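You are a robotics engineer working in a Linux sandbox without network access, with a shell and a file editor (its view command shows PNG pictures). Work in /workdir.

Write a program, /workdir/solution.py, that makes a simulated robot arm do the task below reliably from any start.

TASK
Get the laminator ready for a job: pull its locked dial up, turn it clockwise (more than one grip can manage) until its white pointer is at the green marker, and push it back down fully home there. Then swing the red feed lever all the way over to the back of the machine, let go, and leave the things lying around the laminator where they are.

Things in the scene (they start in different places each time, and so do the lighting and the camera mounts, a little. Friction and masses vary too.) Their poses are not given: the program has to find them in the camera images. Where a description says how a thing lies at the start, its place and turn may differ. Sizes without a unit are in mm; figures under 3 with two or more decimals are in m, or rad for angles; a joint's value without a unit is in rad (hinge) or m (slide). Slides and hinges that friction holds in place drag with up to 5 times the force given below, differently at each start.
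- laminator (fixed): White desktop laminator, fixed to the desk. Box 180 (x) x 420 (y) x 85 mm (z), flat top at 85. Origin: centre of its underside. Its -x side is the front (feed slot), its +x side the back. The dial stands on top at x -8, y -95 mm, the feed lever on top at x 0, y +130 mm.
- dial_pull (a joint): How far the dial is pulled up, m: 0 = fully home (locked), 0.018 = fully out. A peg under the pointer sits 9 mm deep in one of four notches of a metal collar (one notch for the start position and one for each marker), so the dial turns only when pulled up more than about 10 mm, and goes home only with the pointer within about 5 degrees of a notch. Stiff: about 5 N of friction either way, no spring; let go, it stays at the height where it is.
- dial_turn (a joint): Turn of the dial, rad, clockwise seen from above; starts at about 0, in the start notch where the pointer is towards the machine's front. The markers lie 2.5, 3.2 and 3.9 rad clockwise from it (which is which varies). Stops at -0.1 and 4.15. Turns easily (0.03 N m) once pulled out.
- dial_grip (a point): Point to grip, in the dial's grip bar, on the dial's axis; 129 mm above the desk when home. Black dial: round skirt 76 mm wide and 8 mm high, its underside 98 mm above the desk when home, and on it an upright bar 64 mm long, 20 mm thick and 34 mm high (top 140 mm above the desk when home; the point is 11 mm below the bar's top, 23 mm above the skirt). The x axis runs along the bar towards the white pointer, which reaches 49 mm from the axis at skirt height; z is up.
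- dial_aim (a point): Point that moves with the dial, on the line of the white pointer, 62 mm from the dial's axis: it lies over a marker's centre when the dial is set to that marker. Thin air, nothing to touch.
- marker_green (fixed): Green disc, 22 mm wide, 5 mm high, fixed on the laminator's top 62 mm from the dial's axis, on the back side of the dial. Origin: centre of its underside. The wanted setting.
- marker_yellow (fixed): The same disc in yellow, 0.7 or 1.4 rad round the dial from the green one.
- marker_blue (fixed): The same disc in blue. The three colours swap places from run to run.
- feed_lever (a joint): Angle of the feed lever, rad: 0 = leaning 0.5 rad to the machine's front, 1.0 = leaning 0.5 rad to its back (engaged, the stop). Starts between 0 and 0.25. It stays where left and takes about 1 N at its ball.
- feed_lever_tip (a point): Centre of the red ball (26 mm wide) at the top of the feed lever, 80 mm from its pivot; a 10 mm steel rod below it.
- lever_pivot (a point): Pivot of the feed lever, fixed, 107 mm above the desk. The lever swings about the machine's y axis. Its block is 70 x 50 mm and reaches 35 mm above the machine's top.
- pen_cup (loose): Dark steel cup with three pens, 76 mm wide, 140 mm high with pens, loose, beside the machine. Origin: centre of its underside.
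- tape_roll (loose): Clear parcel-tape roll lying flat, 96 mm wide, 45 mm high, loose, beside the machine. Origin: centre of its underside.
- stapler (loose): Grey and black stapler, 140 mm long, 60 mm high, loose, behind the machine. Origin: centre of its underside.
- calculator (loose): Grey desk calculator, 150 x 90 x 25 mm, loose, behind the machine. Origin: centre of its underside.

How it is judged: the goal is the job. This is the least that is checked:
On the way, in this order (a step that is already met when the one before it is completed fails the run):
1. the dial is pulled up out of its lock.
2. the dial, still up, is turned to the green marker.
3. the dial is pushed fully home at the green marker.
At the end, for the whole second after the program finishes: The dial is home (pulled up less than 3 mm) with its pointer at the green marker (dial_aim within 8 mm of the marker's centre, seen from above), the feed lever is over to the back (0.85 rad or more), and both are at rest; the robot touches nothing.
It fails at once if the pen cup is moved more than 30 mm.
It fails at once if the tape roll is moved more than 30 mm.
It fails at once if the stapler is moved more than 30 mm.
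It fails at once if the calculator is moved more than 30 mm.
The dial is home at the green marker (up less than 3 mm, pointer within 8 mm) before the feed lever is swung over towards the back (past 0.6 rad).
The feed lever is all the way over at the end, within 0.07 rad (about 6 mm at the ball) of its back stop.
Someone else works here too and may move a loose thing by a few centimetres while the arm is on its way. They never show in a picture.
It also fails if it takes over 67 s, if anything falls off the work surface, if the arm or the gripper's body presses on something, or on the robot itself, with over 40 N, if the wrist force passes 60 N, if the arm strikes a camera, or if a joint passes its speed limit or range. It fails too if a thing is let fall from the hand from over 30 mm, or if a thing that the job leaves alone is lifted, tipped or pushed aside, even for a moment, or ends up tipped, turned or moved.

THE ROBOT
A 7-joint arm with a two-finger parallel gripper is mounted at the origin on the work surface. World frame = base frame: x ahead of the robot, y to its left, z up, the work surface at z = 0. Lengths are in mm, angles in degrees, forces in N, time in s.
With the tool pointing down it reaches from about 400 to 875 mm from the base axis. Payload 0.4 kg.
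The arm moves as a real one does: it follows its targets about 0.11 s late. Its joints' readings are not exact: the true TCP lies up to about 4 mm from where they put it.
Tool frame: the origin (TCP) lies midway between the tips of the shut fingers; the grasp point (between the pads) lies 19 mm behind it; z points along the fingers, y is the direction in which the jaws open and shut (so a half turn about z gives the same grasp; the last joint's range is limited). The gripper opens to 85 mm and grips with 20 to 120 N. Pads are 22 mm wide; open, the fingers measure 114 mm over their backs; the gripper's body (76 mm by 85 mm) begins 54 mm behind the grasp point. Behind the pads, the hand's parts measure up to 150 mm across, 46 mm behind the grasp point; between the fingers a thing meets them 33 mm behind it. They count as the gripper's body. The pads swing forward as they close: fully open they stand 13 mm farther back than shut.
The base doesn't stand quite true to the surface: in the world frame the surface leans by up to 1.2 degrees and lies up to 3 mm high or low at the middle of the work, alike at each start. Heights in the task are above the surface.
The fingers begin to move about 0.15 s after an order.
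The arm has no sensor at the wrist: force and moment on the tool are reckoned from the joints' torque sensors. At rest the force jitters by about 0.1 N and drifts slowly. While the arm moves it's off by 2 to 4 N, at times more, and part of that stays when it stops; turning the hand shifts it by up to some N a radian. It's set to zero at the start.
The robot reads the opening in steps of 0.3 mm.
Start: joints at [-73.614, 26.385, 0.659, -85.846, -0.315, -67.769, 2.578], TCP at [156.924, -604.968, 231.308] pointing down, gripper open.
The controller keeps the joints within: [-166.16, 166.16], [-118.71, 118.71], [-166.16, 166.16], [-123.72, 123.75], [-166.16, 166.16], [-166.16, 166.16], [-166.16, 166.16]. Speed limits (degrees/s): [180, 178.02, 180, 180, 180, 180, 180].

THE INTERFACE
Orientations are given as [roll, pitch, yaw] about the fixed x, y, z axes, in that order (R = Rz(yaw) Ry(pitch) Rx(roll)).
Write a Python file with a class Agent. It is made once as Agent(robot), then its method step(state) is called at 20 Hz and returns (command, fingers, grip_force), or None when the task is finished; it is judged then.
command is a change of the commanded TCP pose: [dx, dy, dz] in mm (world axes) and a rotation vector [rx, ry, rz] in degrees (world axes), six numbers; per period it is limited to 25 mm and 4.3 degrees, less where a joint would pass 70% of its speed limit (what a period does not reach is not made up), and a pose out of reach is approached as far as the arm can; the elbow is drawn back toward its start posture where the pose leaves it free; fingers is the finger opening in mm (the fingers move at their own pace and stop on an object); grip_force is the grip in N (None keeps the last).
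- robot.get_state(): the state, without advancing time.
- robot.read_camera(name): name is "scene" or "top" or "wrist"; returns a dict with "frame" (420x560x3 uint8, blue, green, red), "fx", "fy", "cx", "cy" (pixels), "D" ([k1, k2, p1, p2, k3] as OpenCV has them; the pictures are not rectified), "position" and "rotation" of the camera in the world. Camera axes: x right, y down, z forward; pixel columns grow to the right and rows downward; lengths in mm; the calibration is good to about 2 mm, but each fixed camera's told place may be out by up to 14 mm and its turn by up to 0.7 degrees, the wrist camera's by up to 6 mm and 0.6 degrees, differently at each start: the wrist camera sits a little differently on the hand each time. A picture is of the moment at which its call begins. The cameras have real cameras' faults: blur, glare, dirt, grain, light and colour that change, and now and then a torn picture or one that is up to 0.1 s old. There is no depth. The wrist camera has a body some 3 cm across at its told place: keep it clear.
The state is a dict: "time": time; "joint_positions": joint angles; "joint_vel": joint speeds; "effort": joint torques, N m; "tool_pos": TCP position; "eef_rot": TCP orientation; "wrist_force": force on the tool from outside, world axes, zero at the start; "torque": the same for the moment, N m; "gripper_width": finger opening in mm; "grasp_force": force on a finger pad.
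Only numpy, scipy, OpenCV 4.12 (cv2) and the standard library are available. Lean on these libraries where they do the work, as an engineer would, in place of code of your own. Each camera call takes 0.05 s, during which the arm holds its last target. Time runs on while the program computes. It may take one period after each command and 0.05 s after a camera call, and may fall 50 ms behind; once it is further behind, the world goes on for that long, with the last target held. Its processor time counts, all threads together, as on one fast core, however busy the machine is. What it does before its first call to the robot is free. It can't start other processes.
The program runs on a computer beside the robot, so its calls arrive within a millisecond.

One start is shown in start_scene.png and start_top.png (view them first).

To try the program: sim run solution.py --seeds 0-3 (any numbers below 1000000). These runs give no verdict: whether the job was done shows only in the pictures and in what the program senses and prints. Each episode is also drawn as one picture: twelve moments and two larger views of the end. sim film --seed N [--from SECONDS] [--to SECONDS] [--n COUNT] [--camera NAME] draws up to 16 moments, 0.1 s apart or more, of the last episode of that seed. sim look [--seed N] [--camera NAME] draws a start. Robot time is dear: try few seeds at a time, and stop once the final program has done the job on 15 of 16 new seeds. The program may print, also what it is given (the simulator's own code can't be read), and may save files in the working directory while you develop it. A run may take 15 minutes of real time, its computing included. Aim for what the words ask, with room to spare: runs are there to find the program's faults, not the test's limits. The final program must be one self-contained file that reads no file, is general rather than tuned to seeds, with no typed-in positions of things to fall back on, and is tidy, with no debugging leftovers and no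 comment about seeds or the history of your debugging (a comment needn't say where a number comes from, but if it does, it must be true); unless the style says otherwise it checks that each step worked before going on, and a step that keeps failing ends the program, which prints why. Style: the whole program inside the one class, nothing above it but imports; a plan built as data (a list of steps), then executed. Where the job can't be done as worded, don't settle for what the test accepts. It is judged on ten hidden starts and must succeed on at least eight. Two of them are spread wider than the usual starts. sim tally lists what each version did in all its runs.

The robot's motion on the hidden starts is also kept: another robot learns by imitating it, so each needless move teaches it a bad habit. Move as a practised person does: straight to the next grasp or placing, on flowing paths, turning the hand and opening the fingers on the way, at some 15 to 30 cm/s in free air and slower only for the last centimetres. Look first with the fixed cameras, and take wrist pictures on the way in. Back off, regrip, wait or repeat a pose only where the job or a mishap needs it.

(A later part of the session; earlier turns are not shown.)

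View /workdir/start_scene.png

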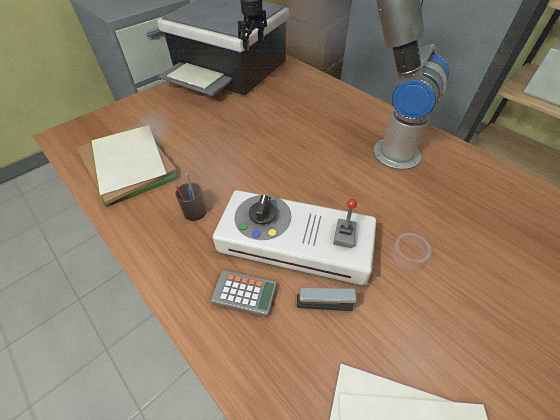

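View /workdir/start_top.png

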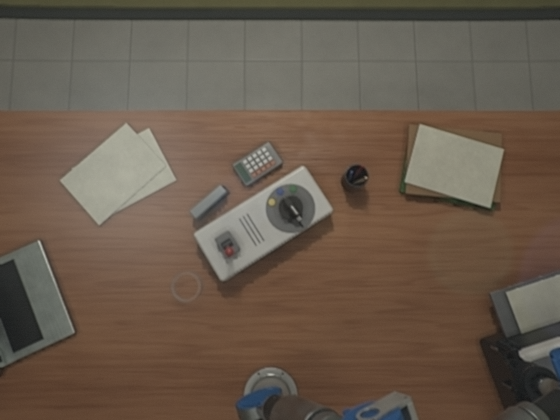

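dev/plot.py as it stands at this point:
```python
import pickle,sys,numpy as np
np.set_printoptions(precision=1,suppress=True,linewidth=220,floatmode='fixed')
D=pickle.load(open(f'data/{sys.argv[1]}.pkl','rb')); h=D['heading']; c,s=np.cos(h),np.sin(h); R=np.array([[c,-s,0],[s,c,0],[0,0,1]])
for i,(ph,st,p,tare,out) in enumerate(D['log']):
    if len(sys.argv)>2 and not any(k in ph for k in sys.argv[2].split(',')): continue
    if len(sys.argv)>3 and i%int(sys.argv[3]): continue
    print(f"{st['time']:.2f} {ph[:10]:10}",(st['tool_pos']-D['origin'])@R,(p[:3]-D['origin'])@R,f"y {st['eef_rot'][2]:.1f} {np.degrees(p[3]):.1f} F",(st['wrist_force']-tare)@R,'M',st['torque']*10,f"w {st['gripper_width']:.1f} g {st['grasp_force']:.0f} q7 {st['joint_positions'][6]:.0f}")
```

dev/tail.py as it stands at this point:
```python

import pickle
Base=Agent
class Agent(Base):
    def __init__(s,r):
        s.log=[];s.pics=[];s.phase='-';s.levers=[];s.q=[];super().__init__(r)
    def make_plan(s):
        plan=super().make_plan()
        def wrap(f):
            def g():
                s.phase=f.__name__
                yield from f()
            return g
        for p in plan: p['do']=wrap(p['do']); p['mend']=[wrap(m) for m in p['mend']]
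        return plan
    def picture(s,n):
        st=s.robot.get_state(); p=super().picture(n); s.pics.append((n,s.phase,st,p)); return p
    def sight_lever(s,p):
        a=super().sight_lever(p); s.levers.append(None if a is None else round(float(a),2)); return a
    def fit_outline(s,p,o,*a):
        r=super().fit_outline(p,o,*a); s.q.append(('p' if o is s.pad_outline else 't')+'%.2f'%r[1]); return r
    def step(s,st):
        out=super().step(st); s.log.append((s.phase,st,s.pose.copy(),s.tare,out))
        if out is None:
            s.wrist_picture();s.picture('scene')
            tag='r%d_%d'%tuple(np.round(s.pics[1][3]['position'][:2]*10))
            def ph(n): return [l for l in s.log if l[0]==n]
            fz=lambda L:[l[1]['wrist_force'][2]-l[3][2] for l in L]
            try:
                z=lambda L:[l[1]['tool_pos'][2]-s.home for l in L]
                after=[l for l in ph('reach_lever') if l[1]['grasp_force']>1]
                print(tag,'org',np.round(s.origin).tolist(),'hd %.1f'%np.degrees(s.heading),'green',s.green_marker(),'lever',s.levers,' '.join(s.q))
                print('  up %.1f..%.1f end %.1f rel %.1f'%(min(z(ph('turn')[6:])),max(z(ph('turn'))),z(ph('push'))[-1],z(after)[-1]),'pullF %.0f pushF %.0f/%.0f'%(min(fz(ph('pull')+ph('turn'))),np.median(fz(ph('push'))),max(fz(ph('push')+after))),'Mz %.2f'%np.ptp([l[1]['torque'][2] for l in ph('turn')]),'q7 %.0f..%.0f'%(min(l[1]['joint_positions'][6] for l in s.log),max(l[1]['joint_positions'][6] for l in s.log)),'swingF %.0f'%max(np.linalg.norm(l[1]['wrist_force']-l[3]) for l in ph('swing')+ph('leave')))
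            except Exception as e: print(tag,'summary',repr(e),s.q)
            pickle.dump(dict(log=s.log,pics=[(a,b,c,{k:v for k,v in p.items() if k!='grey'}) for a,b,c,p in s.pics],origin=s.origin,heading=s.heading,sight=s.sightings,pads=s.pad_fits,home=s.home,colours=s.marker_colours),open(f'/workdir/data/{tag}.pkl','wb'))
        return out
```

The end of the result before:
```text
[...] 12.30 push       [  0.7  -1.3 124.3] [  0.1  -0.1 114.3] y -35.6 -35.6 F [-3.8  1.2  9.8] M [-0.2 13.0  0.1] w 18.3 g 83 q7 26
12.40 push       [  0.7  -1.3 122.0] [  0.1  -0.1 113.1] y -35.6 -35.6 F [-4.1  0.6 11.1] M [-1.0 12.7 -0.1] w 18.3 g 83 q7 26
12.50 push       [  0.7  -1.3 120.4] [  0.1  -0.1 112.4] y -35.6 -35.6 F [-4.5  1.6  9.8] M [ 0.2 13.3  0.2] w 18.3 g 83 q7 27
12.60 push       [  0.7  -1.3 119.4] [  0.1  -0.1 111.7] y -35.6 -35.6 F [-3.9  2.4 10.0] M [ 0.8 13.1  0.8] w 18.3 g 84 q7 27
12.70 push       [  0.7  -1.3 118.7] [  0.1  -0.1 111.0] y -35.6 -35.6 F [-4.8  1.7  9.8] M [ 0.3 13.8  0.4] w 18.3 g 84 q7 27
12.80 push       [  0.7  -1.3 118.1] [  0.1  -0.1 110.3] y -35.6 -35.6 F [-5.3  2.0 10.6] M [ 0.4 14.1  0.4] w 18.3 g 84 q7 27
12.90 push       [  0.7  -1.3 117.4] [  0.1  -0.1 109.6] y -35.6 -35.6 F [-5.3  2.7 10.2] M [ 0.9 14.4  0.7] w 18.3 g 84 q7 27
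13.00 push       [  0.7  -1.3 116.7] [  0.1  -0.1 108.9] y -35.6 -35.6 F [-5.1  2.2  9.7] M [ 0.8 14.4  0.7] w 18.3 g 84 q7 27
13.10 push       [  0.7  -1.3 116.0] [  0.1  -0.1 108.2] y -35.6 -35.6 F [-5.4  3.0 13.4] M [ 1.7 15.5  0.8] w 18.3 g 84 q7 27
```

```bash
cd /workdir; python3 - <<'E'
s=open('dev/fault1.py').read()
s+='''    def step(s,st):
        out=super().step(st)
        if len(s.log)%10==0: pickle.dump(dict(log=s.log,origin=s.origin,heading=s.heading),open('/workdir/data/live.pkl','wb'))
        return out
'''
open('dev/fault1.py','w').write(s)
E
cat dev/run.py dev/fault1.py > dev/f1.py; sim run dev/f1.py --seeds 3 | grep -v drawn; python3 dev/plot.py live pull,turn,free | head -90;python3 dev/plot.py live turn,wind,grip,push,nudge,back 4 | tail -70
```

```text
seed 3: stopped at 19.53 s: joint 7 passed its speed limit (19.53 s)
  peaks (forces smoothed over 0.04 s; joint_speed as a share of its limit): {'wrist_N': 59.57, 'joint_speed': 1.36}
  printed:
    Could not turn the dial: it does not follow the hand.
    Could not push the dial home: it stopped 20.4 mm short.
    Could not push the dial home: it stopped 12.1 mm short.
    Could not push the dial home: it stopped 12.0 mm short.
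    Stopping: 3 tries to push the dial home failed.
1 run
3.95 pull       [ -1.7  -1.3 117.5] [  0.0   0.0 117.5] y 7.7 7.7 F [-2.5  2.3 12.1] M [3.4 9.4 0.8] w 18.7 g 72 q7 -7
4.00 pull       [ -1.8  -1.2 117.6] [  0.0   0.0 118.0] y 7.6 7.7 F [-1.4 -0.4  4.3] M [-1.2  5.5  0.7] w 18.3 g 78 q7 -7
4.05 pull       [ -1.9  -1.2 117.6] [  0.0   0.0 118.6] y 7.6 7.7 F [-0.4 -1.3  1.0] M [-2.8  3.1  0.6] w 18.3 g 78 q7 -7
4.10 pull       [ -1.9  -1.2 117.7] [  0.0   0.0 119.1] y 7.6 7.7 F [-0.5 -2.0 -1.2] M [-4.3  2.9  0.6] w 18.3 g 77 q7 -7
4.15 pull       [ -1.9  -1.2 117.7] [  0.0   0.0 119.6] y 7.6 7.7 F [-0.5 -2.5 -3.8] M [-5.1  3.1  0.6] w 18.3 g 77 q7 -7
4.20 pull       [ -1.9  -1.1 117.7] [  0.0   0.0 120.1] y 7.6 7.7 F [ 0.8 -3.1 -7.9] M [-6.4  0.6  0.7] w 18.3 g 77 q7 -8
4.25 pull       [ -2.0  -1.1 117.8] [  0.0   0.0 120.6] y 7.6 7.7 F [  1.8  -4.0 -11.8] M [-7.9 -1.5  0.6] w 18.3 g 76 q7 -8
4.30 pull       [ -2.0  -1.1 117.9] [  0.0   0.0 121.0] y 7.6 7.7 F [  2.1  -4.6 -13.2] M [-8.9 -2.5  0.7] w 18.3 g 76 q7 -8
4.35 pull       [ -2.0  -1.1 118.3] [  0.0   0.0 121.4] y 7.6 7.7 F [  0.9  -5.0 -13.3] M [-9.3 -1.4  0.4] w 18.3 g 76 q7 -8
4.40 pull       [ -1.9  -1.1 118.7] [  0.0   0.0 121.8] y 7.6 7.7 F [  0.4  -5.4 -12.8] M [-9.7 -1.2  0.1] w 18.3 g 77 q7 -8
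4.45 pull       [ -1.9  -1.1 119.1] [  0.0   0.0 122.1] y 7.6 7.7 F [  0.3  -5.2 -12.4] M [-9.5 -1.4  0.3] w 18.3 g 77 q7 -8
4.50 pull       [ -1.9  -1.1 119.5] [  0.0   0.0 122.5] y 7.6 7.7 F [  0.2  -5.5 -12.1] M [-9.7 -1.5  0.2] w 18.3 g 77 q7 -8
4.55 pull       [ -1.9  -1.1 119.8] [  0.0   0.0 122.8] y 7.6 7.7 F [  0.3  -5.7 -12.3] M [-9.9 -1.5 -0.1] w 18.3 g 77 q7 -8
4.60 pull       [ -1.9  -1.1 120.2] [  0.0   0.0 123.2] y 7.6 7.7 F [  0.6  -5.7 -12.0] M [-9.8 -1.8  0.1] w 18.3 g 77 q7 -8
4.65 pull       [ -1.9  -1.1 120.5] [  0.0   0.0 123.5] y 7.6 7.7 F [  0.4  -4.6 -12.5] M [-9.2 -1.3  0.5] w 18.3 g 77 q7 -9
4.70 pull       [ -1.9  -1.1 120.9] [  0.0   0.0 123.9] y 7.6 7.7 F [  0.2  -5.0 -12.5] M [-9.4 -1.4  0.3] w 18.3 g 77 q7 -9
4.75 turn       [ -1.9  -1.1 121.2] [  0.0   0.0 122.7] y 7.6 6.8 F [  0.5  -4.9 -12.9] M [-9.3 -1.3  0.4] w 18.3 g 77 q7 -9
4.80 turn       [ -1.9  -1.1 121.6] [  0.0   0.0 121.9] y 7.6 5.1 F [  0.3  -4.3 -12.6] M [-9.0 -1.2  0.6] w 18.3 g 77 q7 -9
4.85 turn       [ -1.9  -1.1 121.7] [  0.0   0.0 121.5] y 7.3 2.5 F [  0.3  -4.0 -11.2] M [-8.7 -1.3  0.8] w 18.3 g 77 q7 -9
4.90 turn       [ -1.9  -1.1 121.7] [  0.0   0.0 121.3] y 6.4 -0.9 F [-1.1 -3.7 -6.8] M [-8.0  1.9  0.8] w 18.3 g 77 q7 -8
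4.95 turn       [ -1.9  -1.2 121.6] [  0.0   0.0 121.2] y 4.9 -5.1 F [-3.4 -4.2 -3.2] M [-8.3  6.8  5.1] w 18.3 g 83 q7 -7
5.00 turn       [ -1.9  -1.4 121.7] [  0.0   0.0 121.2] y 2.8 -9.2 F [-3.9 -4.2 -2.1] M [-9.3  9.2 12.8] w 18.3 g 92 q7 -5
5.05 free_peg   [ -1.9  -1.5 121.7] [  0.0   0.0 121.2] y 0.1 -12.5 F [-1.8 -4.9 -0.8] M [-11.4   8.6  23.1] w 18.7 g 108 q7 -2
5.10 free_peg   [ -2.0  -1.7 121.8] [  0.0   0.0 121.2] y -2.6 -15.0 F [-2.9 -5.8 -0.2] M [-13.9  10.2  34.4] w 18.0 g 140 q7 0
5.15 free_peg   [ -2.0  -1.7 121.8] [  0.0   0.0 121.2] y -2.9 -16.6 F [-3.3 -6.2  0.6] M [-15.6  11.0  35.9] w 18.0 g 142 q7 0
5.20 free_peg   [ -2.0  -1.7 121.8] [  0.0   0.0 121.2] y -3.2 -17.3 F [-3.5 -5.5  0.3] M [-15.1  11.5  37.4] w 18.0 g 145 q7 0
5.25 free_peg   [ -2.0  -1.8 121.8] [  0.0   0.0 121.2] y -3.5 -17.1 F [-3.6 -5.0  0.4] M [-15.0  11.8  38.6] w 18.0 g 146 q7 0
5.30 free_peg   [ -2.0  -1.7 121.8] [  0.0   0.0 121.2] y -3.5 -16.1 F [-3.6 -5.1  0.4] M [-15.2  12.0  38.5] w 18.0 g 147 q7 -0
5.35 free_peg   [ -2.0  -1.7 121.8] [  0.0   0.0 121.2] y -3.5 -14.3 F [-3.6 -5.1  0.5] M [-15.1  12.1  38.5] w 18.0 g 147 q7 -0
5.40 free_peg   [ -2.0  -1.7 121.8] [  0.0   0.0 121.2] y -3.5 -11.5 F [-3.6 -5.2  0.7] M [-15.3  12.1  38.5] w 18.0 g 147 q7 -0
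5.45 free_peg   [ -2.0  -1.7 121.8] [  0.0   0.0 121.2] y -3.5 -8.0 F [-3.5 -5.2  0.7] M [-15.1  12.1  38.5] w 18.0 g 147 q7 -0
5.50 free_peg   [ -1.9  -1.7 121.8] [  0.0   0.0 121.2] y -3.5 -4.5 F [-5.1 -5.8  2.9] M [-16.8  14.6  38.2] w 18.0 g 147 q7 -0
5.55 free_peg   [ -1.9  -1.7 121.7] [  0.0   0.0 121.2] y -3.3 -1.5 F [-7.5 -4.4  8.8] M [-14.9  19.7  37.4] w 18.0 g 146 q7 -0
5.60 free_peg   [ -1.7  -1.8 121.6] [  0.0   0.0 121.2] y -3.1 1.0 F [-10.0  -3.9  14.3] M [-14.4  25.2  36.2] w 18.0 g 144 q7 -0
5.65 free_peg   [ -1.6  -1.8 121.5] [  0.0   0.0 121.4] y -2.8 3.0 F [-11.3  -3.2  18.8] M [-13.2  28.7  35.0] w 18.0 g 143 q7 -0
5.70 free_peg   [ -1.5  -1.7 121.4] [ -0.0  -0.0 121.6] y -0.6 4.6 F [-11.8  -3.1  20.2] M [-12.2  27.5  26.4] w 18.0 g 129 q7 -2
5.75 free_peg   [ -1.5  -1.6 121.3] [ -0.0  -0.0 121.8] y 1.4 5.8 F [-10.9  -3.5  18.8] M [-10.7  25.0  18.4] w 18.0 g 117 q7 -4
5.80 free_peg   [ -1.5  -1.4 121.4] [ -0.0  -0.0 121.9] y 3.1 6.6 F [-9.9 -3.6 16.6] M [-9.1 23.2 12.2] w 18.0 g 116 q7 -6
5.85 free_peg   [ -1.5  -1.3 121.4] [ -0.0  -0.0 122.1] y 4.4 7.1 F [-10.3  -3.1  15.0] M [-7.7 22.8  7.1] w 17.6 g 115 q7 -7
5.90 free_peg   [ -1.5  -1.3 121.4] [ -0.0  -0.0 122.1] y 5.4 7.4 F [-10.1  -2.0  13.1] M [-6.0 22.1  3.4] w 17.6 g 115 q7 -8
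5.95 free_peg   [ -1.5  -1.2 121.3] [ -0.0  -0.0 122.5] y 6.1 7.6 F [-9.2 -2.1 10.9] M [-4.8 20.6  0.5] w 17.6 g 115 q7 -9
6.00 free_peg   [ -1.5  -1.2 121.3] [ -0.0  -0.0 122.8] y 6.6 7.6 F [-8.9 -1.0 10.3] M [-3.4 19.5 -0.8] w 17.6 g 115 q7 -9
6.05 free_peg   [ -1.5  -1.2 121.3] [ -0.0  -0.0 123.2] y 7.0 7.6 F [-8.9 -0.4 10.4] M [-3.3 19.2 -0.6] w 17.6 g 115 q7 -10
6.10 free_peg   [ -1.5  -1.2 121.3] [ -0.0  -0.0 123.5] y 7.3 7.6 F [-8.5 -0.5 10.3] M [-3.5 18.9 -0.6] w 17.6 g 115 q7 -10
6.15 free_peg   [ -1.5  -1.2 121.3] [ -0.0  -0.0 123.9] y 7.4 7.7 F [-8.5 -0.3 10.8] M [-3.8 18.4 -0.5] w 17.6 g 115 q7 -10
6.20 free_peg   [ -1.6  -1.2 121.3] [ -0.0  -0.0 124.2] y 7.5 7.7 F [-6.8 -0.5 10.3] M [-3.2 15.3 -0.5] w 17.6 g 115 q7 -10
6.25 free_peg   [ -1.7  -1.2 121.3] [ -0.0  -0.0 124.6] y 7.5 7.7 F [-4.8 -1.0  8.8] M [-3.9 10.9 -0.6] w 17.6 g 115 q7 -10
6.30 free_peg   [ -1.7  -1.2 121.3] [ -0.0  -0.0 124.9] y 7.5 7.7 F [-2.3 -2.0  6.6] M [-5.0  6.3 -0.6] w 17.6 g 115 q7 -11
6.35 free_peg   [ -1.8  -1.2 121.3] [ -0.0  -0.0 125.3] y 7.5 7.7 F [-0.9 -2.5  2.1] M [-6.0  3.3 -0.6] w 17.6 g 115 q7 -11
6.40 free_peg   [ -1.8  -1.1 121.4] [ -0.0  -0.0 125.6] y 7.5 7.7 F [-0.2 -3.2 -0.5] M [-7.2  1.9 -0.6] w 17.6 g 115 q7 -11
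6.45 free_peg   [ -1.8  -1.1 121.4] [ -0.0  -0.0 126.0] y 7.6 7.7 F [ 0.6 -4.1 -3.4] M [-8.7 -0.1 -0.7] w 17.6 g 115 q7 -11
6.50 free_peg   [ -1.9  -1.1 121.5] [ -0.0  -0.0 126.3] y 7.6 7.7 F [  2.1  -5.2 -10.7] M [-10.8  -3.3  -0.6] w 17.6 g 115 q7 -11
6.55 free_peg   [ -1.9  -1.1 121.6] [ -0.0  -0.0 126.7] y 7.6 7.7 F [  3.1  -5.4 -12.0] M [-11.2  -5.6  -0.6] w 17.6 g 115 q7 -11
6.60 free_peg   [ -1.9  -1.1 121.7] [ -0.0  -0.0 127.0] y 7.6 7.7 F [  3.6  -5.4 -11.7] M [-11.2  -6.2  -0.5] w 17.6 g 115 q7 -11
6.65 free_peg   [ -1.9  -1.1 121.9] [ -0.0  -0.0 127.4] y 7.6 7.7 F [  2.9  -4.9 -11.4] M [-10.9  -4.8  -0.4] w 17.6 g 115 q7 -11
6.70 free_peg   [ -1.9  -1.1 122.1] [ -0.0  -0.0 127.7] y 7.6 7.7 F [  2.5  -5.1 -11.4] M [-11.0  -4.2  -0.5] w 17.6 g 115 q7 -11
6.75 free_peg   [ -1.9  -1.1 122.4] [ -0.0  -0.0 128.1] y 7.6 7.7 F [  2.7  -5.2 -11.4] M [-11.0  -4.6  -0.5] w 17.6 g 115 q7 -11
6.80 free_peg   [ -1.9  -1.1 122.7] [ -0.0  -0.0 128.4] y 7.6 7.7 F [  2.2  -5.4 -11.9] M [-11.2  -4.1  -0.7] w 17.6 g 115 q7 -11
6.85 free_peg   [ -1.9  -1.1 123.1] [ -0.0  -0.0 128.8] y 7.6 7.7 F [  1.6  -5.5 -12.1] M [-11.4  -3.6  -0.7] w 17.6 g 115 q7 -11
6.90 free_peg   [ -1.9  -1.1 123.4] [ -0.0  -0.0 129.1] y 7.6 7.7 F [  1.8  -5.3 -12.3] M [-11.1  -3.7  -0.6] w 17.6 g 115 q7 -11
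6.95 free_peg   [ -1.9  -1.1 123.8] [ -0.0  -0.0 129.5] y 7.6 7.7 F [  1.4  -5.7 -12.5] M [-11.4  -3.5  -0.9] w 17.6 g 115 q7 -11
7.00 free_peg   [ -1.9  -1.1 124.1] [ -0.0  -0.0 129.8] y 7.6 7.7 F [  1.3  -6.0 -11.9] M [-11.6  -3.6  -1.0] w 17.6 g 115 q7 -11
7.05 free_peg   [ -1.9  -1.1 124.5] [ -0.0  -0.0 130.2] y 7.6 7.7 F [  1.5  -6.6 -12.2] M [-12.0  -3.6  -1.3] w 17.6 g 115 q7 -11
7.10 free_peg   [ -1.9  -1.1 124.8] [ -0.0  -0.0 130.5] y 7.6 7.7 F [  1.2  -7.1 -12.3] M [-12.4  -3.4  -1.4] w 17.6 g 115 q7 -11
7.15 free_peg   [ -1.9  -1.1 125.2] [ -0.0  -0.0 130.9] y 7.6 7.7 F [  1.7  -7.0 -12.7] M [-12.2  -3.6  -1.4] w 17.6 g 115 q7 -11
7.20 free_peg   [ -1.9  -1.1 125.5] [ -0.0  -0.0 131.2] y 7.6 7.7 F [  2.1  -7.0 -12.3] M [-12.2  -4.1  -1.4] w 17.6 g 115 q7 -11
7.25 free_peg   [ -1.9  -1.1 125.9] [ -0.0  -0.0 131.6] y 7.6 7.7 F [  2.3  -7.3 -12.5] M [-12.4  -4.1  -1.4] w 17.6 g 115 q7 -12
7.30 free_peg   [ -1.9  -1.1 126.2] [ -0.0  -0.0 131.9] y 7.6 7.7 F [  1.6  -7.2 -13.0] M [-12.4  -3.5  -1.4] w 17.6 g 115 q7 -12
7.35 free_peg   [ -1.9  -1.1 126.6] [ -0.0  -0.0 132.3] y 7.6 7.7 F [  1.6  -7.2 -13.1] M [-12.3  -3.3  -1.5] w 17.6 g 115 q7 -12
7.40 free_peg   [ -1.9  -1.1 126.9] [ -0.0  -0.0 132.6] y 7.6 7.7 F [  1.4  -7.1 -13.1] M [-12.3  -3.4  -1.4] w 17.6 g 115 q7 -12
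7.45 free_peg   [ -1.9  -1.1 127.3] [ -0.0  -0.0 133.0] y 7.6 7.7 F [  0.8  -7.0 -13.4] M [-12.3  -2.8  -1.4] w 17.6 g 115 q7 -12
7.50 free_peg   [ -1.8  -1.1 127.6] [ -0.0  -0.0 133.3] y 7.6 7.7 F [  1.5  -7.6 -13.7] M [-12.5  -3.1  -1.6] w 17.6 g 115 q7 -12
7.55 free_peg   [ -1.8  -1.1 128.0] [ -0.0  -0.0 133.7] y 7.6 7.7 F [  1.7  -7.5 -13.8] M [-12.5  -3.2  -1.6] w 17.6 g 115 q7 -12
7.60 free_peg   [ -1.8  -1.1 128.3] [ -0.0  -0.0 134.0] y 7.6 7.7 F [  2.0  -7.9 -13.3] M [-12.7  -3.7  -1.8] w 17.6 g 115 q7 -12
7.65 free_peg   [ -1.8  -1.1 128.7] [ -0.0  -0.0 134.4] y 7.6 7.7 F [  2.3  -7.6 -13.3] M [-12.5  -3.9  -1.5] w 17.6 g 115 q7 -12
7.70 free_peg   [ -1.8  -1.1 129.0] [ -0.0  -0.0 134.7] y 7.6 7.7 F [  2.4  -7.3 -12.9] M [-12.3  -4.1  -1.4] w 17.6 g 115 q7 -12
7.75 free_peg   [ -1.8  -1.1 129.4] [ -0.0  -0.0 135.1] y 7.6 7.7 F [  2.2  -7.2 -13.3] M [-12.3  -3.8  -1.4] w 17.6 g 115 q7 -12
7.80 free_peg   [ -1.8  -1.1 129.7] [ -0.0  -0.0 135.4] y 7.6 7.7 F [  2.2  -7.2 -13.6] M [-12.2  -3.7  -1.3] w 17.6 g 115 q7 -12
7.85 free_peg   [ -1.8  -1.1 130.0] [ -0.0  -0.0 135.8] y 7.6 7.7 F [  2.3  -7.2 -13.3] M [-12.1  -3.8  -1.4] w 17.6 g 115 q7 -12
7.90 free_peg   [ -1.8  -1.1 130.4] [ -0.0  -0.0 136.1] y 7.6 7.7 F [  2.4  -7.4 -13.6] M [-12.3  -3.7  -1.4] w 17.6 g 115 q7 -12
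7.95 free_peg   [ -1.8  -1.1 130.7] [ -0.0  -0.0 136.5] y 7.6 7.7 F [  2.7  -7.2 -13.3] M [-12.2  -4.1  -1.3] w 17.6 g 115 q7 -12
8.00 free_peg   [ -1.8  -1.1 131.1] [ -0.0  -0.0 136.8] y 7.6 7.7 F [  2.2  -6.9 -13.7] M [-12.0  -3.5  -1.2] w 17.6 g 115 q7 -12
8.05 free_peg   [ -1.8  -1.1 131.4] [ -0.0  -0.0 137.2] y 7.6 7.7 F [  2.5  -7.2 -13.1] M [-12.3  -4.1  -1.3] w 17.6 g 115 q7 -12
8.10 free_peg   [ -1.8  -1.1 131.8] [ -0.0  -0.0 137.5] y 7.6 7.7 F [  2.2  -7.2 -13.3] M [-12.2  -3.7  -1.4] w 17.6 g 115 q7 -12
8.15 free_peg   [ -1.8  -1.1 132.1] [ -0.0  -0.0 137.9] y 7.6 7.7 F [  2.1  -7.2 -13.8] M [-12.2  -3.4  -1.4] w 17.6 g 115 q7 -12
8.20 free_peg   [ -1.8  -1.1 132.5] [ -0.0  -0.0 138.2] y 7.6 7.7 F [  1.9  -7.8 -14.0] M [-12.6  -3.4  -1.6] w 17.6 g 115 q7 -12
8.25 free_peg   [ -1.8  -1.1 132.8] [ -0.0  -0.0 138.6] y 7.6 7.7 F [  2.2  -7.5 -14.1] M [-12.4  -3.4  -1.5] w 17.6 g 115 q7 -12
8.30 free_peg   [ -1.8  -1.1 133.2] [ -0.0  -0.0 138.9] y 7.6 7.7 F [  2.2  -7.6 -13.8] M [-12.5  -3.6  -1.5] w 17.6 g 115 q7 -12
8.35 turn       [ -1.8  -1.1 133.5] [ -0.0  -0.0 137.4] y 7.6 6.8 F [  2.2  -7.8 -13.7] M [-12.7  -3.8  -1.6] w 17.6 g 115 q7 -12
8.40 turn       [ -1.8  -1.1 133.9] [ -0.0  -0.0 135.8] y 7.6 5.1 F [  2.2  -8.3 -13.7] M [-12.9  -3.5  -1.8] w 17.6 g 115 q7 -12
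3.65 grip_dial  [ -0.1  -1.3 120.6] [  0.0   0.0 117.3] y 7.7 7.7 F [-1.2 -1.2  0.1] M [-0.9  3.0 -0.7] w 46.0 g 0 q7 -6
3.85 grip_dial  [ -1.1  -0.4 117.5] [  0.0   0.0 117.0] y 7.7 7.7 F [-1.2  0.3 -0.2] M [ 0.0  3.2 -0.1] w 32.9 g 0 q7 -7
4.85 turn       [ -1.9  -1.1 121.7] [  0.0   0.0 121.5] y 7.3 2.5 F [  0.3  -4.0 -11.2] M [-8.7 -1.3  0.8] w 18.3 g 77 q7 -9
8.45 turn       [ -1.8  -1.1 134.0] [ -0.0  -0.0 134.6] y 7.3 2.5 F [  1.9  -7.9 -14.0] M [-12.8  -3.6  -0.4] w 17.6 g 116 q7 -12
8.65 turn       [ -1.8  -0.8 134.6] [ -0.0  -0.0 133.2] y -1.1 -13.4 F [  2.6  -5.4 -11.7] M [-9.8 -1.0  0.4] w 17.6 g 116 q7 -4
8.85 turn       [ -1.5  -0.1 134.6] [ -0.0  -0.0 133.1] y -17.0 -30.0 F [-1.1 -2.7 -7.3] M [-5.8  6.4  0.5] w 17.6 g 117 q7 10
9.05 turn       [ -1.2   0.6 134.6] [ -0.0  -0.0 133.1] y -33.6 -46.6 F [-1.3 -2.1 -7.6] M [-4.4  6.6  0.0] w 17.6 g 117 q7 25
9.25 turn       [ -0.7   1.1 134.6] [ -0.0  -0.0 133.1] y -50.2 -63.2 F [ 0.7 -2.8 -5.6] M [-4.4  3.8  0.3] w 17.6 g 117 q7 40
9.45 turn       [  0.0   1.5 134.6] [ -0.0  -0.0 133.1] y -66.8 -79.9 F [ 1.0 -2.2 -6.9] M [-3.1  2.5 -0.0] w 17.6 g 117 q7 55
9.65 turn       [  0.8   1.7 134.7] [ -0.0  -0.0 133.1] y -83.3 -95.8 F [ 4.2 -3.0 -8.8] M [-2.9 -1.6  1.0] w 17.6 g 117 q7 71
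9.85 turn       [  1.5   1.7 134.7] [ -0.0  -0.0 133.1] y -97.8 -105.1 F [ 4.8 -3.2 -9.2] M [-2.8 -3.4  0.6] w 17.6 g 117 q7 84
10.05 turn       [  1.8   1.6 134.7] [ -0.0  -0.0 133.1] y -105.6 -108.1 F [ 6.6 -3.0 -9.4] M [-3.2 -6.1  0.9] w 17.6 g 117 q7 92
10.25 wind_back  [  2.0   1.5 134.5] [ -0.0  -0.0 133.1] y -107.9 -108.4 F [ 3.8 -3.1  6.2] M [-0.9 -1.0  1.3] w 17.6 g 118 q7 94
10.45 wind_back  [  2.2   0.8 133.9] [ -0.0  -0.0 134.6] y -106.9 -99.8 F [ 0.1 -0.9  0.3] M [-0.1  0.9 -0.6] w 45.7 g 0 q7 94
10.65 wind_back  [  1.2   0.5 135.1] [ -0.0  -0.0 134.7] y -95.8 -83.2 F [ 2.1 -1.2 -2.1] M [ 0.9 -0.6  0.2] w 74.7 g 0 q7 84
10.85 wind_back  [  1.2   0.4 135.4] [ -0.0  -0.0 134.7] y -79.5 -66.6 F [ 2.0 -0.0  1.1] M [ 0.3  0.3 -0.1] w 85.1 g 0 q7 70
11.05 wind_back  [  1.2   0.3 135.4] [ -0.0  -0.0 134.7] y -62.9 -50.0 F [ 0.7 -0.9  0.5] M [ 0.0  1.2 -0.7] w 85.1 g 0 q7 55
11.25 wind_back  [  1.2   0.3 135.4] [ -0.0  -0.0 134.7] y -46.3 -33.3 F [ 0.8  0.3 -1.3] M [ 1.3  1.7 -0.4] w 85.1 g 0 q7 40
11.45 wind_back  [  1.2   0.3 135.4] [ -0.0  -0.0 134.7] y -29.6 -16.7 F [ 0.7  0.9 -0.6] M [ 1.2  1.8 -0.2] w 85.1 g 0 q7 25
11.65 wind_back  [  1.1   0.3 135.4] [ -0.0  -0.0 134.7] y -13.0 -0.1 F [1.3 0.0 0.3] M [ 0.4  1.4 -0.1] w 85.1 g 0 q7 10
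11.85 wind_back  [  1.1   0.3 135.4] [ -0.0  -0.0 134.7] y 3.6 16.5 F [ 1.0 -0.2 -0.5] M [-0.1  2.0 -0.2] w 85.1 g 0 q7 -6
12.05 wind_back  [  1.1   0.3 135.4] [ -0.0  -0.0 134.7] y 20.2 33.1 F [-0.8 -1.4  0.4] M [-1.1  2.7 -0.5] w 85.1 g 0 q7 -21
12.25 wind_back  [  1.1   0.2 135.4] [ -0.0  -0.0 134.7] y 36.8 49.7 F [ 0.4 -1.9 -0.1] M [-1.7  1.9 -0.4] w 85.1 g 0 q7 -37
12.45 wind_back  [  1.2   0.2 135.4] [ -0.0  -0.0 134.7] y 53.2 63.7 F [-0.4 -0.7 -0.7] M [-1.3  2.6  0.5] w 85.1 g 0 q7 -52
12.65 wind_back  [  1.3   0.2 135.4] [ -0.0  -0.0 134.7] y 65.2 70.2 F [-0.8 -2.8 -0.7] M [-2.8  2.5  0.1] w 58.5 g 0 q7 -64
12.85 grip_dial  [  1.2   0.1 135.4] [ -0.0  -0.0 134.7] y 70.6 71.6 F [0.9 1.7 0.8] M [-1.2  2.4  1.0] w 46.0 g 0 q7 -69
13.05 turn       [  0.8  -1.4 135.7] [ -0.0  -0.0 134.7] y 71.6 70.8 F [1.6 2.5 7.9] M [0.4 4.7 1.6] w 18.3 g 68 q7 -71
13.25 turn       [  0.5  -1.3 136.2] [ -0.0  -0.0 134.6] y 68.7 58.9 F [  9.8  -4.4 -14.0] M [ -8.6 -13.8   1.2] w 18.3 g 78 q7 -69
13.45 turn       [  0.4  -1.3 137.2] [ -0.0  -0.0 134.2] y 55.2 42.3 F [  8.8  -3.5 -13.1] M [ -7.6 -11.9   1.3] w 18.3 g 78 q7 -57
13.65 turn       [  0.5  -1.2 137.1] [ -0.0  -0.0 134.2] y 38.7 25.7 F [ 9.0 -1.9 -9.7] M [-6.0 -9.0  0.9] w 18.3 g 79 q7 -42
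13.85 turn       [  0.4  -1.2 137.1] [ -0.0  -0.0 134.2] y 22.1 9.1 F [  8.2  -3.2 -11.2] M [-6.9 -7.5  0.2] w 18.3 g 79 q7 -27
14.05 turn       [  0.4  -1.1 137.1] [ -0.0  -0.0 134.2] y 5.4 -7.6 F [ 6.5 -0.8 -9.5] M [-5.7 -6.5  0.7] w 18.3 g 79 q7 -12
14.25 turn       [  0.4  -1.0 137.1] [ -0.0  -0.0 134.2] y -11.2 -24.2 F [  7.9  -1.5 -10.5] M [-5.6 -6.5  0.2] w 18.3 g 79 q7 3
14.45 turn       [  0.4  -0.9 137.1] [ -0.0  -0.0 134.2] y -27.5 -37.4 F [ 8.0 -1.0 -9.7] M [-4.8 -6.3  0.2] w 18.3 g 79 q7 18
14.65 turn       [  0.5  -0.9 137.1] [ -0.0  -0.0 134.2] y -38.8 -43.2 F [ 6.7 -1.4 -9.0] M [-4.6 -5.4 -0.4] w 18.3 g 79 q7 29
14.85 push       [  0.5  -0.8 137.1] [ -0.0  -0.0 131.8] y -43.4 -44.3 F [ 8.6 -2.3 -7.9] M [-5.1 -7.0 -0.0] w 18.3 g 79 q7 33
15.05 push       [  0.7  -0.9 136.9] [ -0.0  -0.0 127.0] y -44.3 -44.4 F [ 0.4  0.3 10.7] M [-2.2  8.3 -0.5] w 18.3 g 82 q7 34
15.25 push       [  0.7  -0.9 133.1] [ -0.0  -0.0 122.2] y -44.4 -44.4 F [-1.5  1.3 12.7] M [-2.3 13.6  0.2] w 18.3 g 82 q7 34
15.45 push       [  0.7  -0.9 128.2] [ -0.0  -0.0 117.4] y -44.4 -44.4 F [-1.1  0.1 11.2] M [-2.6 13.8  0.1] w 18.3 g 82 q7 35
15.65 nudge      [  0.7  -0.8 127.0] [ -0.0  -0.0 127.2] y -43.7 -40.1 F [-0.9  3.3 18.1] M [ 0.5 13.4 -0.3] w 18.3 g 82 q7 34
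15.85 push       [  0.6  -0.8 127.1] [ -0.0  -0.0 126.9] y -39.8 -38.7 F [ 6.5 -2.8 -5.2] M [-6.8 -2.1 -1.1] w 18.3 g 79 q7 31
16.05 push       [  0.6  -0.8 127.0] [ -0.0  -0.0 122.1] y -38.8 -38.7 F [ 3.7 -1.3  8.6] M [-4.5  2.6 -1.3] w 18.3 g 81 q7 30
16.25 push       [  0.7  -0.8 125.3] [ -0.0  -0.0 117.3] y -38.7 -38.7 F [-0.7  1.1 16.9] M [-2.4 10.0 -0.4] w 18.3 g 82 q7 30
16.45 push       [  0.8  -0.8 123.6] [ -0.0  -0.0 112.5] y -38.4 -38.7 F [-4.9  2.4 22.4] M [-1.2 16.7  4.1] w 18.3 g 85 q7 30
16.65 push       [  0.8  -0.7 120.2] [ -0.0  -0.0 107.7] y -38.2 -38.7 F [-4.9  2.5 17.6] M [-1.3 17.2  7.2] w 18.3 g 86 q7 30
16.85 nudge      [  1.0  -0.9 118.6] [ -0.0  -0.0 112.1] y -38.1 -38.7 F [-10.3   5.7  40.2] M [ 4.3 28.8  6.7] w 18.3 g 89 q7 30
17.05 nudge      [  0.9  -0.9 118.7] [ -0.0  -0.0 114.1] y -38.0 -38.7 F [-4.9  3.5 30.4] M [ 1.5 17.6  7.1] w 18.3 g 88 q7 30
17.25 nudge      [  0.9  -0.9 118.8] [ -0.0  -0.0 116.1] y -38.0 -38.7 F [-1.1  1.6 18.1] M [-1.3 10.6  7.4] w 18.3 g 86 q7 30
17.45 nudge      [  0.9  -0.8 118.9] [ -0.0  -0.0 118.1] y -38.0 -38.7 F [1.6 0.2 6.4] M [-3.9  4.8  7.5] w 18.3 g 85 q7 31
17.65 nudge      [  0.8  -0.7 119.0] [ -0.0  -0.0 119.9] y -38.3 -38.7 F [ 4.8 -1.6 -3.2] M [-6.3 -2.0  9.0] w 18.3 g 85 q7 31
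17.85 nudge      [  0.7  -0.6 119.2] [ -0.0  -0.0 121.7] y -38.3 -38.7 F [  9.2  -3.4 -14.0] M [ -9.0 -10.2   9.2] w 18.3 g 84 q7 31
18.05 nudge      [  0.7  -0.6 119.5] [  0.0  -0.0 123.3] y -38.3 -38.7 F [ 11.4  -5.5 -20.0] M [-11.1 -15.3   8.9] w 18.3 g 83 q7 31
18.25 nudge      [  0.6  -0.6 120.8] [  0.2  -0.1 122.9] y -38.3 -39.5 F [ 13.3  -6.9 -18.9] M [-12.1 -18.4   8.7] w 18.3 g 83 q7 31
18.45 nudge      [  0.8  -0.5 121.2] [  0.6  -0.3 120.1] y -40.6 -47.2 F [ 14.0  -7.4 -19.5] M [-11.0 -19.6  17.8] w 18.3 g 93 q7 33
18.65 nudge      [  1.2  -0.3 121.3] [  1.0  -0.5 119.1] y -44.8 -49.9 F [ 12.4  -4.2 -14.6] M [ -7.6 -16.9  34.2] w 18.3 g 119 q7 37
18.85 push       [  1.2  -0.3 121.2] [  1.1  -0.5 114.3] y -44.9 -50.1 F [ 7.4 -0.3 -0.0] M [-2.8 -7.0 34.6] w 18.3 g 121 q7 37
19.05 push       [  1.4  -0.2 121.0] [  1.1  -0.5 109.5] y -44.9 -50.1 F [-3.1  5.9 29.3] M [ 5.5 13.6 34.7] w 18.3 g 124 q7 37
19.25 push       [  1.7  -0.2 119.0] [  1.1  -0.5 104.7] y -44.9 -50.1 F [-10.4   5.3  31.9] M [ 1.9 26.4 34.3] w 18.3 g 124 q7 37
Exception ignored on flushing sys.stdout:
BrokenPipeError: [Errno 32] Broken pipe
```

```bash
cd /workdir; python3 dev/plot.py live push,nudge | cut -c1-125| sed -n '1,50p;85,110p'
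```

```text
14.80 push       [  0.5  -0.9 137.1] [ -0.0  -0.0 133.0] y -42.7 -44.3 F [ 8.0 -1.9 -8.9] M [-4.7 -6.2 -0.1] w 18.3 g 79 q7 3
14.85 push       [  0.5  -0.8 137.1] [ -0.0  -0.0 131.8] y -43.4 -44.3 F [ 8.6 -2.3 -7.9] M [-5.1 -7.0 -0.0] w 18.3 g 79 q7 3
14.90 push       [  0.5  -0.8 137.1] [ -0.0  -0.0 130.6] y -43.8 -44.4 F [ 8.1 -1.6 -8.6] M [-4.5 -6.4 -0.1] w 18.3 g 79 q7 3
14.95 push       [  0.5  -0.9 137.1] [ -0.0  -0.0 129.4] y -44.1 -44.4 F [ 7.4 -0.7 -4.3] M [-3.5 -4.6  0.1] w 18.3 g 80 q7 3
15.00 push       [  0.6  -0.9 137.0] [ -0.0  -0.0 128.2] y -44.2 -44.4 F [ 4.0 -1.0  3.0] M [-4.5  1.4 -0.2] w 18.3 g 81 q7 3
15.05 push       [  0.7  -0.9 136.9] [ -0.0  -0.0 127.0] y -44.3 -44.4 F [ 0.4  0.3 10.7] M [-2.2  8.3 -0.5] w 18.3 g 82 q7 3
15.10 push       [  0.7  -0.9 136.4] [ -0.0  -0.0 125.8] y -44.3 -44.4 F [-1.8  0.0 10.6] M [-3.0 13.2 -0.5] w 18.3 g 82 q7 3
15.15 push       [  0.8  -0.9 135.6] [ -0.0  -0.0 124.6] y -44.3 -44.4 F [-1.6  0.7 11.7] M [-2.5 14.2 -0.1] w 18.3 g 82 q7 3
15.20 push       [  0.8  -0.9 134.4] [ -0.0  -0.0 123.4] y -44.4 -44.4 F [-1.8  1.0 12.4] M [-2.5 14.1  0.0] w 18.3 g 82 q7 3
15.25 push       [  0.7  -0.9 133.1] [ -0.0  -0.0 122.2] y -44.4 -44.4 F [-1.5  1.3 12.7] M [-2.3 13.6  0.2] w 18.3 g 82 q7 3
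15.30 push       [  0.7  -0.9 131.8] [ -0.0  -0.0 121.0] y -44.4 -44.4 F [-1.7  1.7 11.8] M [-1.7 14.1  0.2] w 18.3 g 82 q7 3
15.35 push       [  0.7  -0.9 130.6] [ -0.0  -0.0 119.8] y -44.4 -44.4 F [-1.4  1.5 11.9] M [-2.0 13.8  0.3] w 18.3 g 82 q7 3
15.40 push       [  0.7  -0.9 129.4] [ -0.0  -0.0 118.6] y -44.4 -44.4 F [-1.1  0.9 11.6] M [-2.2 13.8  0.2] w 18.3 g 82 q7 3
15.45 push       [  0.7  -0.9 128.2] [ -0.0  -0.0 117.4] y -44.4 -44.4 F [-1.1  0.1 11.2] M [-2.6 13.8  0.1] w 18.3 g 82 q7 3
15.50 push       [  0.7  -0.8 127.1] [ -0.0  -0.0 121.7] y -44.4 -44.4 F [-2.8  3.3 20.1] M [ 0.6 17.2  0.7] w 18.3 g 83 q7 3
15.55 nudge      [  0.7  -0.8 127.0] [ -0.0  -0.0 125.0] y -44.3 -42.5 F [-6.0  4.5 27.4] M [ 2.5 22.8  0.7] w 18.3 g 84 q7 3
15.60 nudge      [  0.7  -0.8 126.9] [ -0.0  -0.0 126.3] y -44.3 -41.1 F [-6.1  5.7 29.8] M [ 4.1 22.4  0.9] w 18.3 g 84 q7 3
15.65 nudge      [  0.7  -0.8 127.0] [ -0.0  -0.0 127.2] y -43.7 -40.1 F [-0.9  3.3 18.1] M [ 0.5 13.4 -0.3] w 18.3 g 82 q7 3
15.70 nudge      [  0.7  -0.8 127.0] [ -0.0  -0.0 127.7] y -42.6 -39.4 F [ 3.3 -0.4  2.6] M [-3.4  6.6 -0.3] w 18.3 g 80 q7 3
15.75 nudge      [  0.6  -0.8 127.1] [ -0.0  -0.0 128.0] y -41.5 -39.0 F [ 5.6 -0.9 -1.0] M [-4.4  2.5 -0.3] w 18.3 g 80 q7 3
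15.80 nudge      [  0.6  -0.8 127.1] [ -0.0  -0.0 128.1] y -40.5 -38.8 F [ 6.2 -2.4 -2.1] M [-6.2 -0.5 -0.8] w 18.3 g 79 q7 3
15.85 push       [  0.6  -0.8 127.1] [ -0.0  -0.0 126.9] y -39.8 -38.7 F [ 6.5 -2.8 -5.2] M [-6.8 -2.1 -1.1] w 18.3 g 79 q7 3
15.90 push       [  0.6  -0.7 127.1] [ -0.0  -0.0 125.7] y -39.3 -38.7 F [ 6.2 -3.3 -6.3] M [-7.9 -3.5 -1.3] w 18.3 g 79 q7 3
15.95 push       [  0.5  -0.8 127.1] [ -0.0  -0.0 124.5] y -39.0 -38.7 F [ 7.2 -3.2 -3.2] M [-7.8 -4.9 -1.1] w 18.3 g 79 q7 3
16.00 push       [  0.6  -0.8 127.0] [ -0.0  -0.0 123.3] y -38.9 -38.7 F [ 6.1 -2.5  2.3] M [-6.3 -2.2 -1.2] w 18.3 g 80 q7 3
16.05 push       [  0.6  -0.8 127.0] [ -0.0  -0.0 122.1] y -38.8 -38.7 F [ 3.7 -1.3  8.6] M [-4.5  2.6 -1.3] w 18.3 g 81 q7 3
16.10 push       [  0.7  -0.9 126.8] [ -0.0  -0.0 120.9] y -38.8 -38.7 F [ 1.9 -0.6 12.1] M [-3.6  6.2 -1.4] w 18.3 g 81 q7 3
16.15 push       [  0.7  -0.9 126.3] [ -0.0  -0.0 119.7] y -38.7 -38.7 F [ 0.8 -0.5 12.1] M [-3.5  7.6 -1.6] w 18.3 g 81 q7 3
16.20 push       [  0.7  -0.9 125.7] [ -0.0  -0.0 118.5] y -38.7 -38.7 F [ 0.9  0.1 13.0] M [-3.1  7.9 -1.3] w 18.3 g 81 q7 3
16.25 push       [  0.7  -0.8 125.3] [ -0.0  -0.0 117.3] y -38.7 -38.7 F [-0.7  1.1 16.9] M [-2.4 10.0 -0.4] w 18.3 g 82 q7 3
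16.30 push       [  0.7  -0.8 124.9] [ -0.0  -0.0 116.1] y -38.6 -38.7 F [-1.9  1.7 19.6] M [-1.6 12.4  0.7] w 18.3 g 83 q7 3
16.35 push       [  0.7  -0.8 124.6] [ -0.0  -0.0 114.9] y -38.5 -38.7 F [-2.8  1.8 21.2] M [-1.3 14.3  1.8] w 18.3 g 83 q7 3
16.40 push       [  0.8  -0.8 124.1] [ -0.0  -0.0 113.7] y -38.5 -38.7 F [-3.7  2.1 22.3] M [-1.1 15.6  3.1] w 18.3 g 84 q7 3
16.45 push       [  0.8  -0.8 123.6] [ -0.0  -0.0 112.5] y -38.4 -38.7 F [-4.9  2.4 22.4] M [-1.2 16.7  4.1] w 18.3 g 85 q7 3
16.50 push       [  0.8  -0.8 123.1] [ -0.0  -0.0 111.3] y -38.3 -38.7 F [-4.5  2.3 19.9] M [-1.0 16.7  5.5] w 18.3 g 85 q7 3
16.55 push       [  0.8  -0.8 122.3] [ -0.0  -0.0 110.1] y -38.3 -38.7 F [-4.1  2.0 17.0] M [-1.3 16.4  6.2] w 18.3 g 85 q7 3
16.60 push       [  0.8  -0.7 121.3] [ -0.0  -0.0 108.9] y -38.2 -38.7 F [-4.2  2.8 16.6] M [-0.7 16.7  7.0] w 18.3 g 86 q7 3
16.65 push       [  0.8  -0.7 120.2] [ -0.0  -0.0 107.7] y -38.2 -38.7 F [-4.9  2.5 17.6] M [-1.3 17.2  7.2] w 18.3 g 86 q7 3
16.70 push       [  0.8  -0.7 119.1] [ -0.0  -0.0 106.5] y -38.2 -38.7 F [-4.4  1.9 17.5] M [-1.7 17.2  7.4] w 18.3 g 86 q7 3
16.75 push       [  0.9  -0.8 118.7] [ -0.0  -0.0 110.8] y -38.1 -38.7 F [-7.8  4.1 36.7] M [ 2.1 24.1  7.0] w 18.3 g 89 q7 3
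16.80 nudge      [  1.0  -0.9 118.6] [ -0.0  -0.0 111.6] y -38.1 -38.7 F [-9.8  5.0 39.0] M [ 3.5 27.6  6.8] w 18.3 g 89 q7 3
16.85 nudge      [  1.0  -0.9 118.6] [ -0.0  -0.0 112.1] y -38.1 -38.7 F [-10.3   5.7  40.2] M [ 4.3 28.8  6.7] w 18.3 g 89 q
16.90 nudge      [  1.0  -0.9 118.6] [ -0.0  -0.0 112.6] y -38.1 -38.7 F [-8.0  5.2 39.7] M [ 4.0 23.8  6.8] w 18.3 g 89 q7 3
16.95 nudge      [  0.9  -0.9 118.6] [ -0.0  -0.0 113.1] y -38.0 -38.7 F [-7.0  4.6 37.3] M [ 3.1 21.5  6.9] w 18.3 g 89 q7 3
17.00 nudge      [  0.9  -0.9 118.6] [ -0.0  -0.0 113.6] y -38.0 -38.7 F [-6.0  4.3 35.9] M [ 2.6 19.7  7.0] w 18.3 g 88 q7 3
17.05 nudge      [  0.9  -0.9 118.7] [ -0.0  -0.0 114.1] y -38.0 -38.7 F [-4.9  3.5 30.4] M [ 1.5 17.6  7.1] w 18.3 g 88 q7 3
17.10 nudge      [  0.9  -0.9 118.7] [ -0.0  -0.0 114.6] y -38.0 -38.7 F [-3.8  2.9 27.3] M [ 0.7 15.7  7.2] w 18.3 g 87 q7 3
17.15 nudge      [  0.9  -0.9 118.7] [ -0.0  -0.0 115.1] y -38.0 -38.7 F [-2.9  2.5 24.6] M [ 0.1 13.9  7.2] w 18.3 g 87 q7 3
17.20 nudge      [  0.9  -0.9 118.7] [ -0.0  -0.0 115.6] y -38.0 -38.7 F [-1.9  2.1 21.3] M [-0.6 12.3  7.3] w 18.3 g 87 q7 3
17.25 nudge      [  0.9  -0.9 118.8] [ -0.0  -0.0 116.1] y -38.0 -38.7 F [-1.1  1.6 18.1] M [-1.3 10.6  7.4] w 18.3 g 86 q7 3
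19.00 push       [  1.3  -0.3 121.0] [  1.1  -0.5 110.7] y -44.9 -50.1 F [-1.4  4.3 23.9] M [ 3.3 10.1 34.5] w 18.3 g 123 q7 
19.05 push       [  1.4  -0.2 121.0] [  1.1  -0.5 109.5] y -44.9 -50.1 F [-3.1  5.9 29.3] M [ 5.5 13.6 34.7] w 18.3 g 124 q7 
19.10 push       [  1.4  -0.3 120.8] [  1.1  -0.5 108.3] y -44.9 -50.1 F [-5.4  7.1 32.6] M [ 6.8 18.1 34.7] w 18.3 g 124 q7 
19.15 push       [  1.5  -0.2 120.5] [  1.1  -0.5 107.1] y -44.9 -50.1 F [-7.9  7.3 34.5] M [ 6.8 22.1 34.4] w 18.3 g 124 q7 
19.20 push       [  1.6  -0.2 120.0] [  1.1  -0.5 105.9] y -44.9 -50.1 F [-9.2  4.6 31.4] M [ 1.3 25.3 34.3] w 18.3 g 124 q7 
19.25 push       [  1.7  -0.2 119.0] [  1.1  -0.5 104.7] y -44.9 -50.1 F [-10.4   5.3  31.9] M [ 1.9 26.4 34.3] w 18.3 g 124 
19.30 push       [  1.8  -0.4 118.6] [  1.1  -0.5 109.1] y -44.9 -50.1 F [-12.7   7.4  54.4] M [ 6.2 32.8 34.9] w 18.3 g 127 
19.35 push       [  1.9  -0.5 118.5] [  1.1  -0.5 109.1] y -44.9 -50.1 F [-14.7   8.0  57.6] M [ 6.9 36.4 34.5] w 18.3 g 127 
19.40 push       [  1.9  -0.5 118.5] [  1.1  -0.5 109.1] y -44.9 -50.1 F [-15.6   8.3  59.4] M [ 7.4 38.4 34.2] w 18.3 g 127
```

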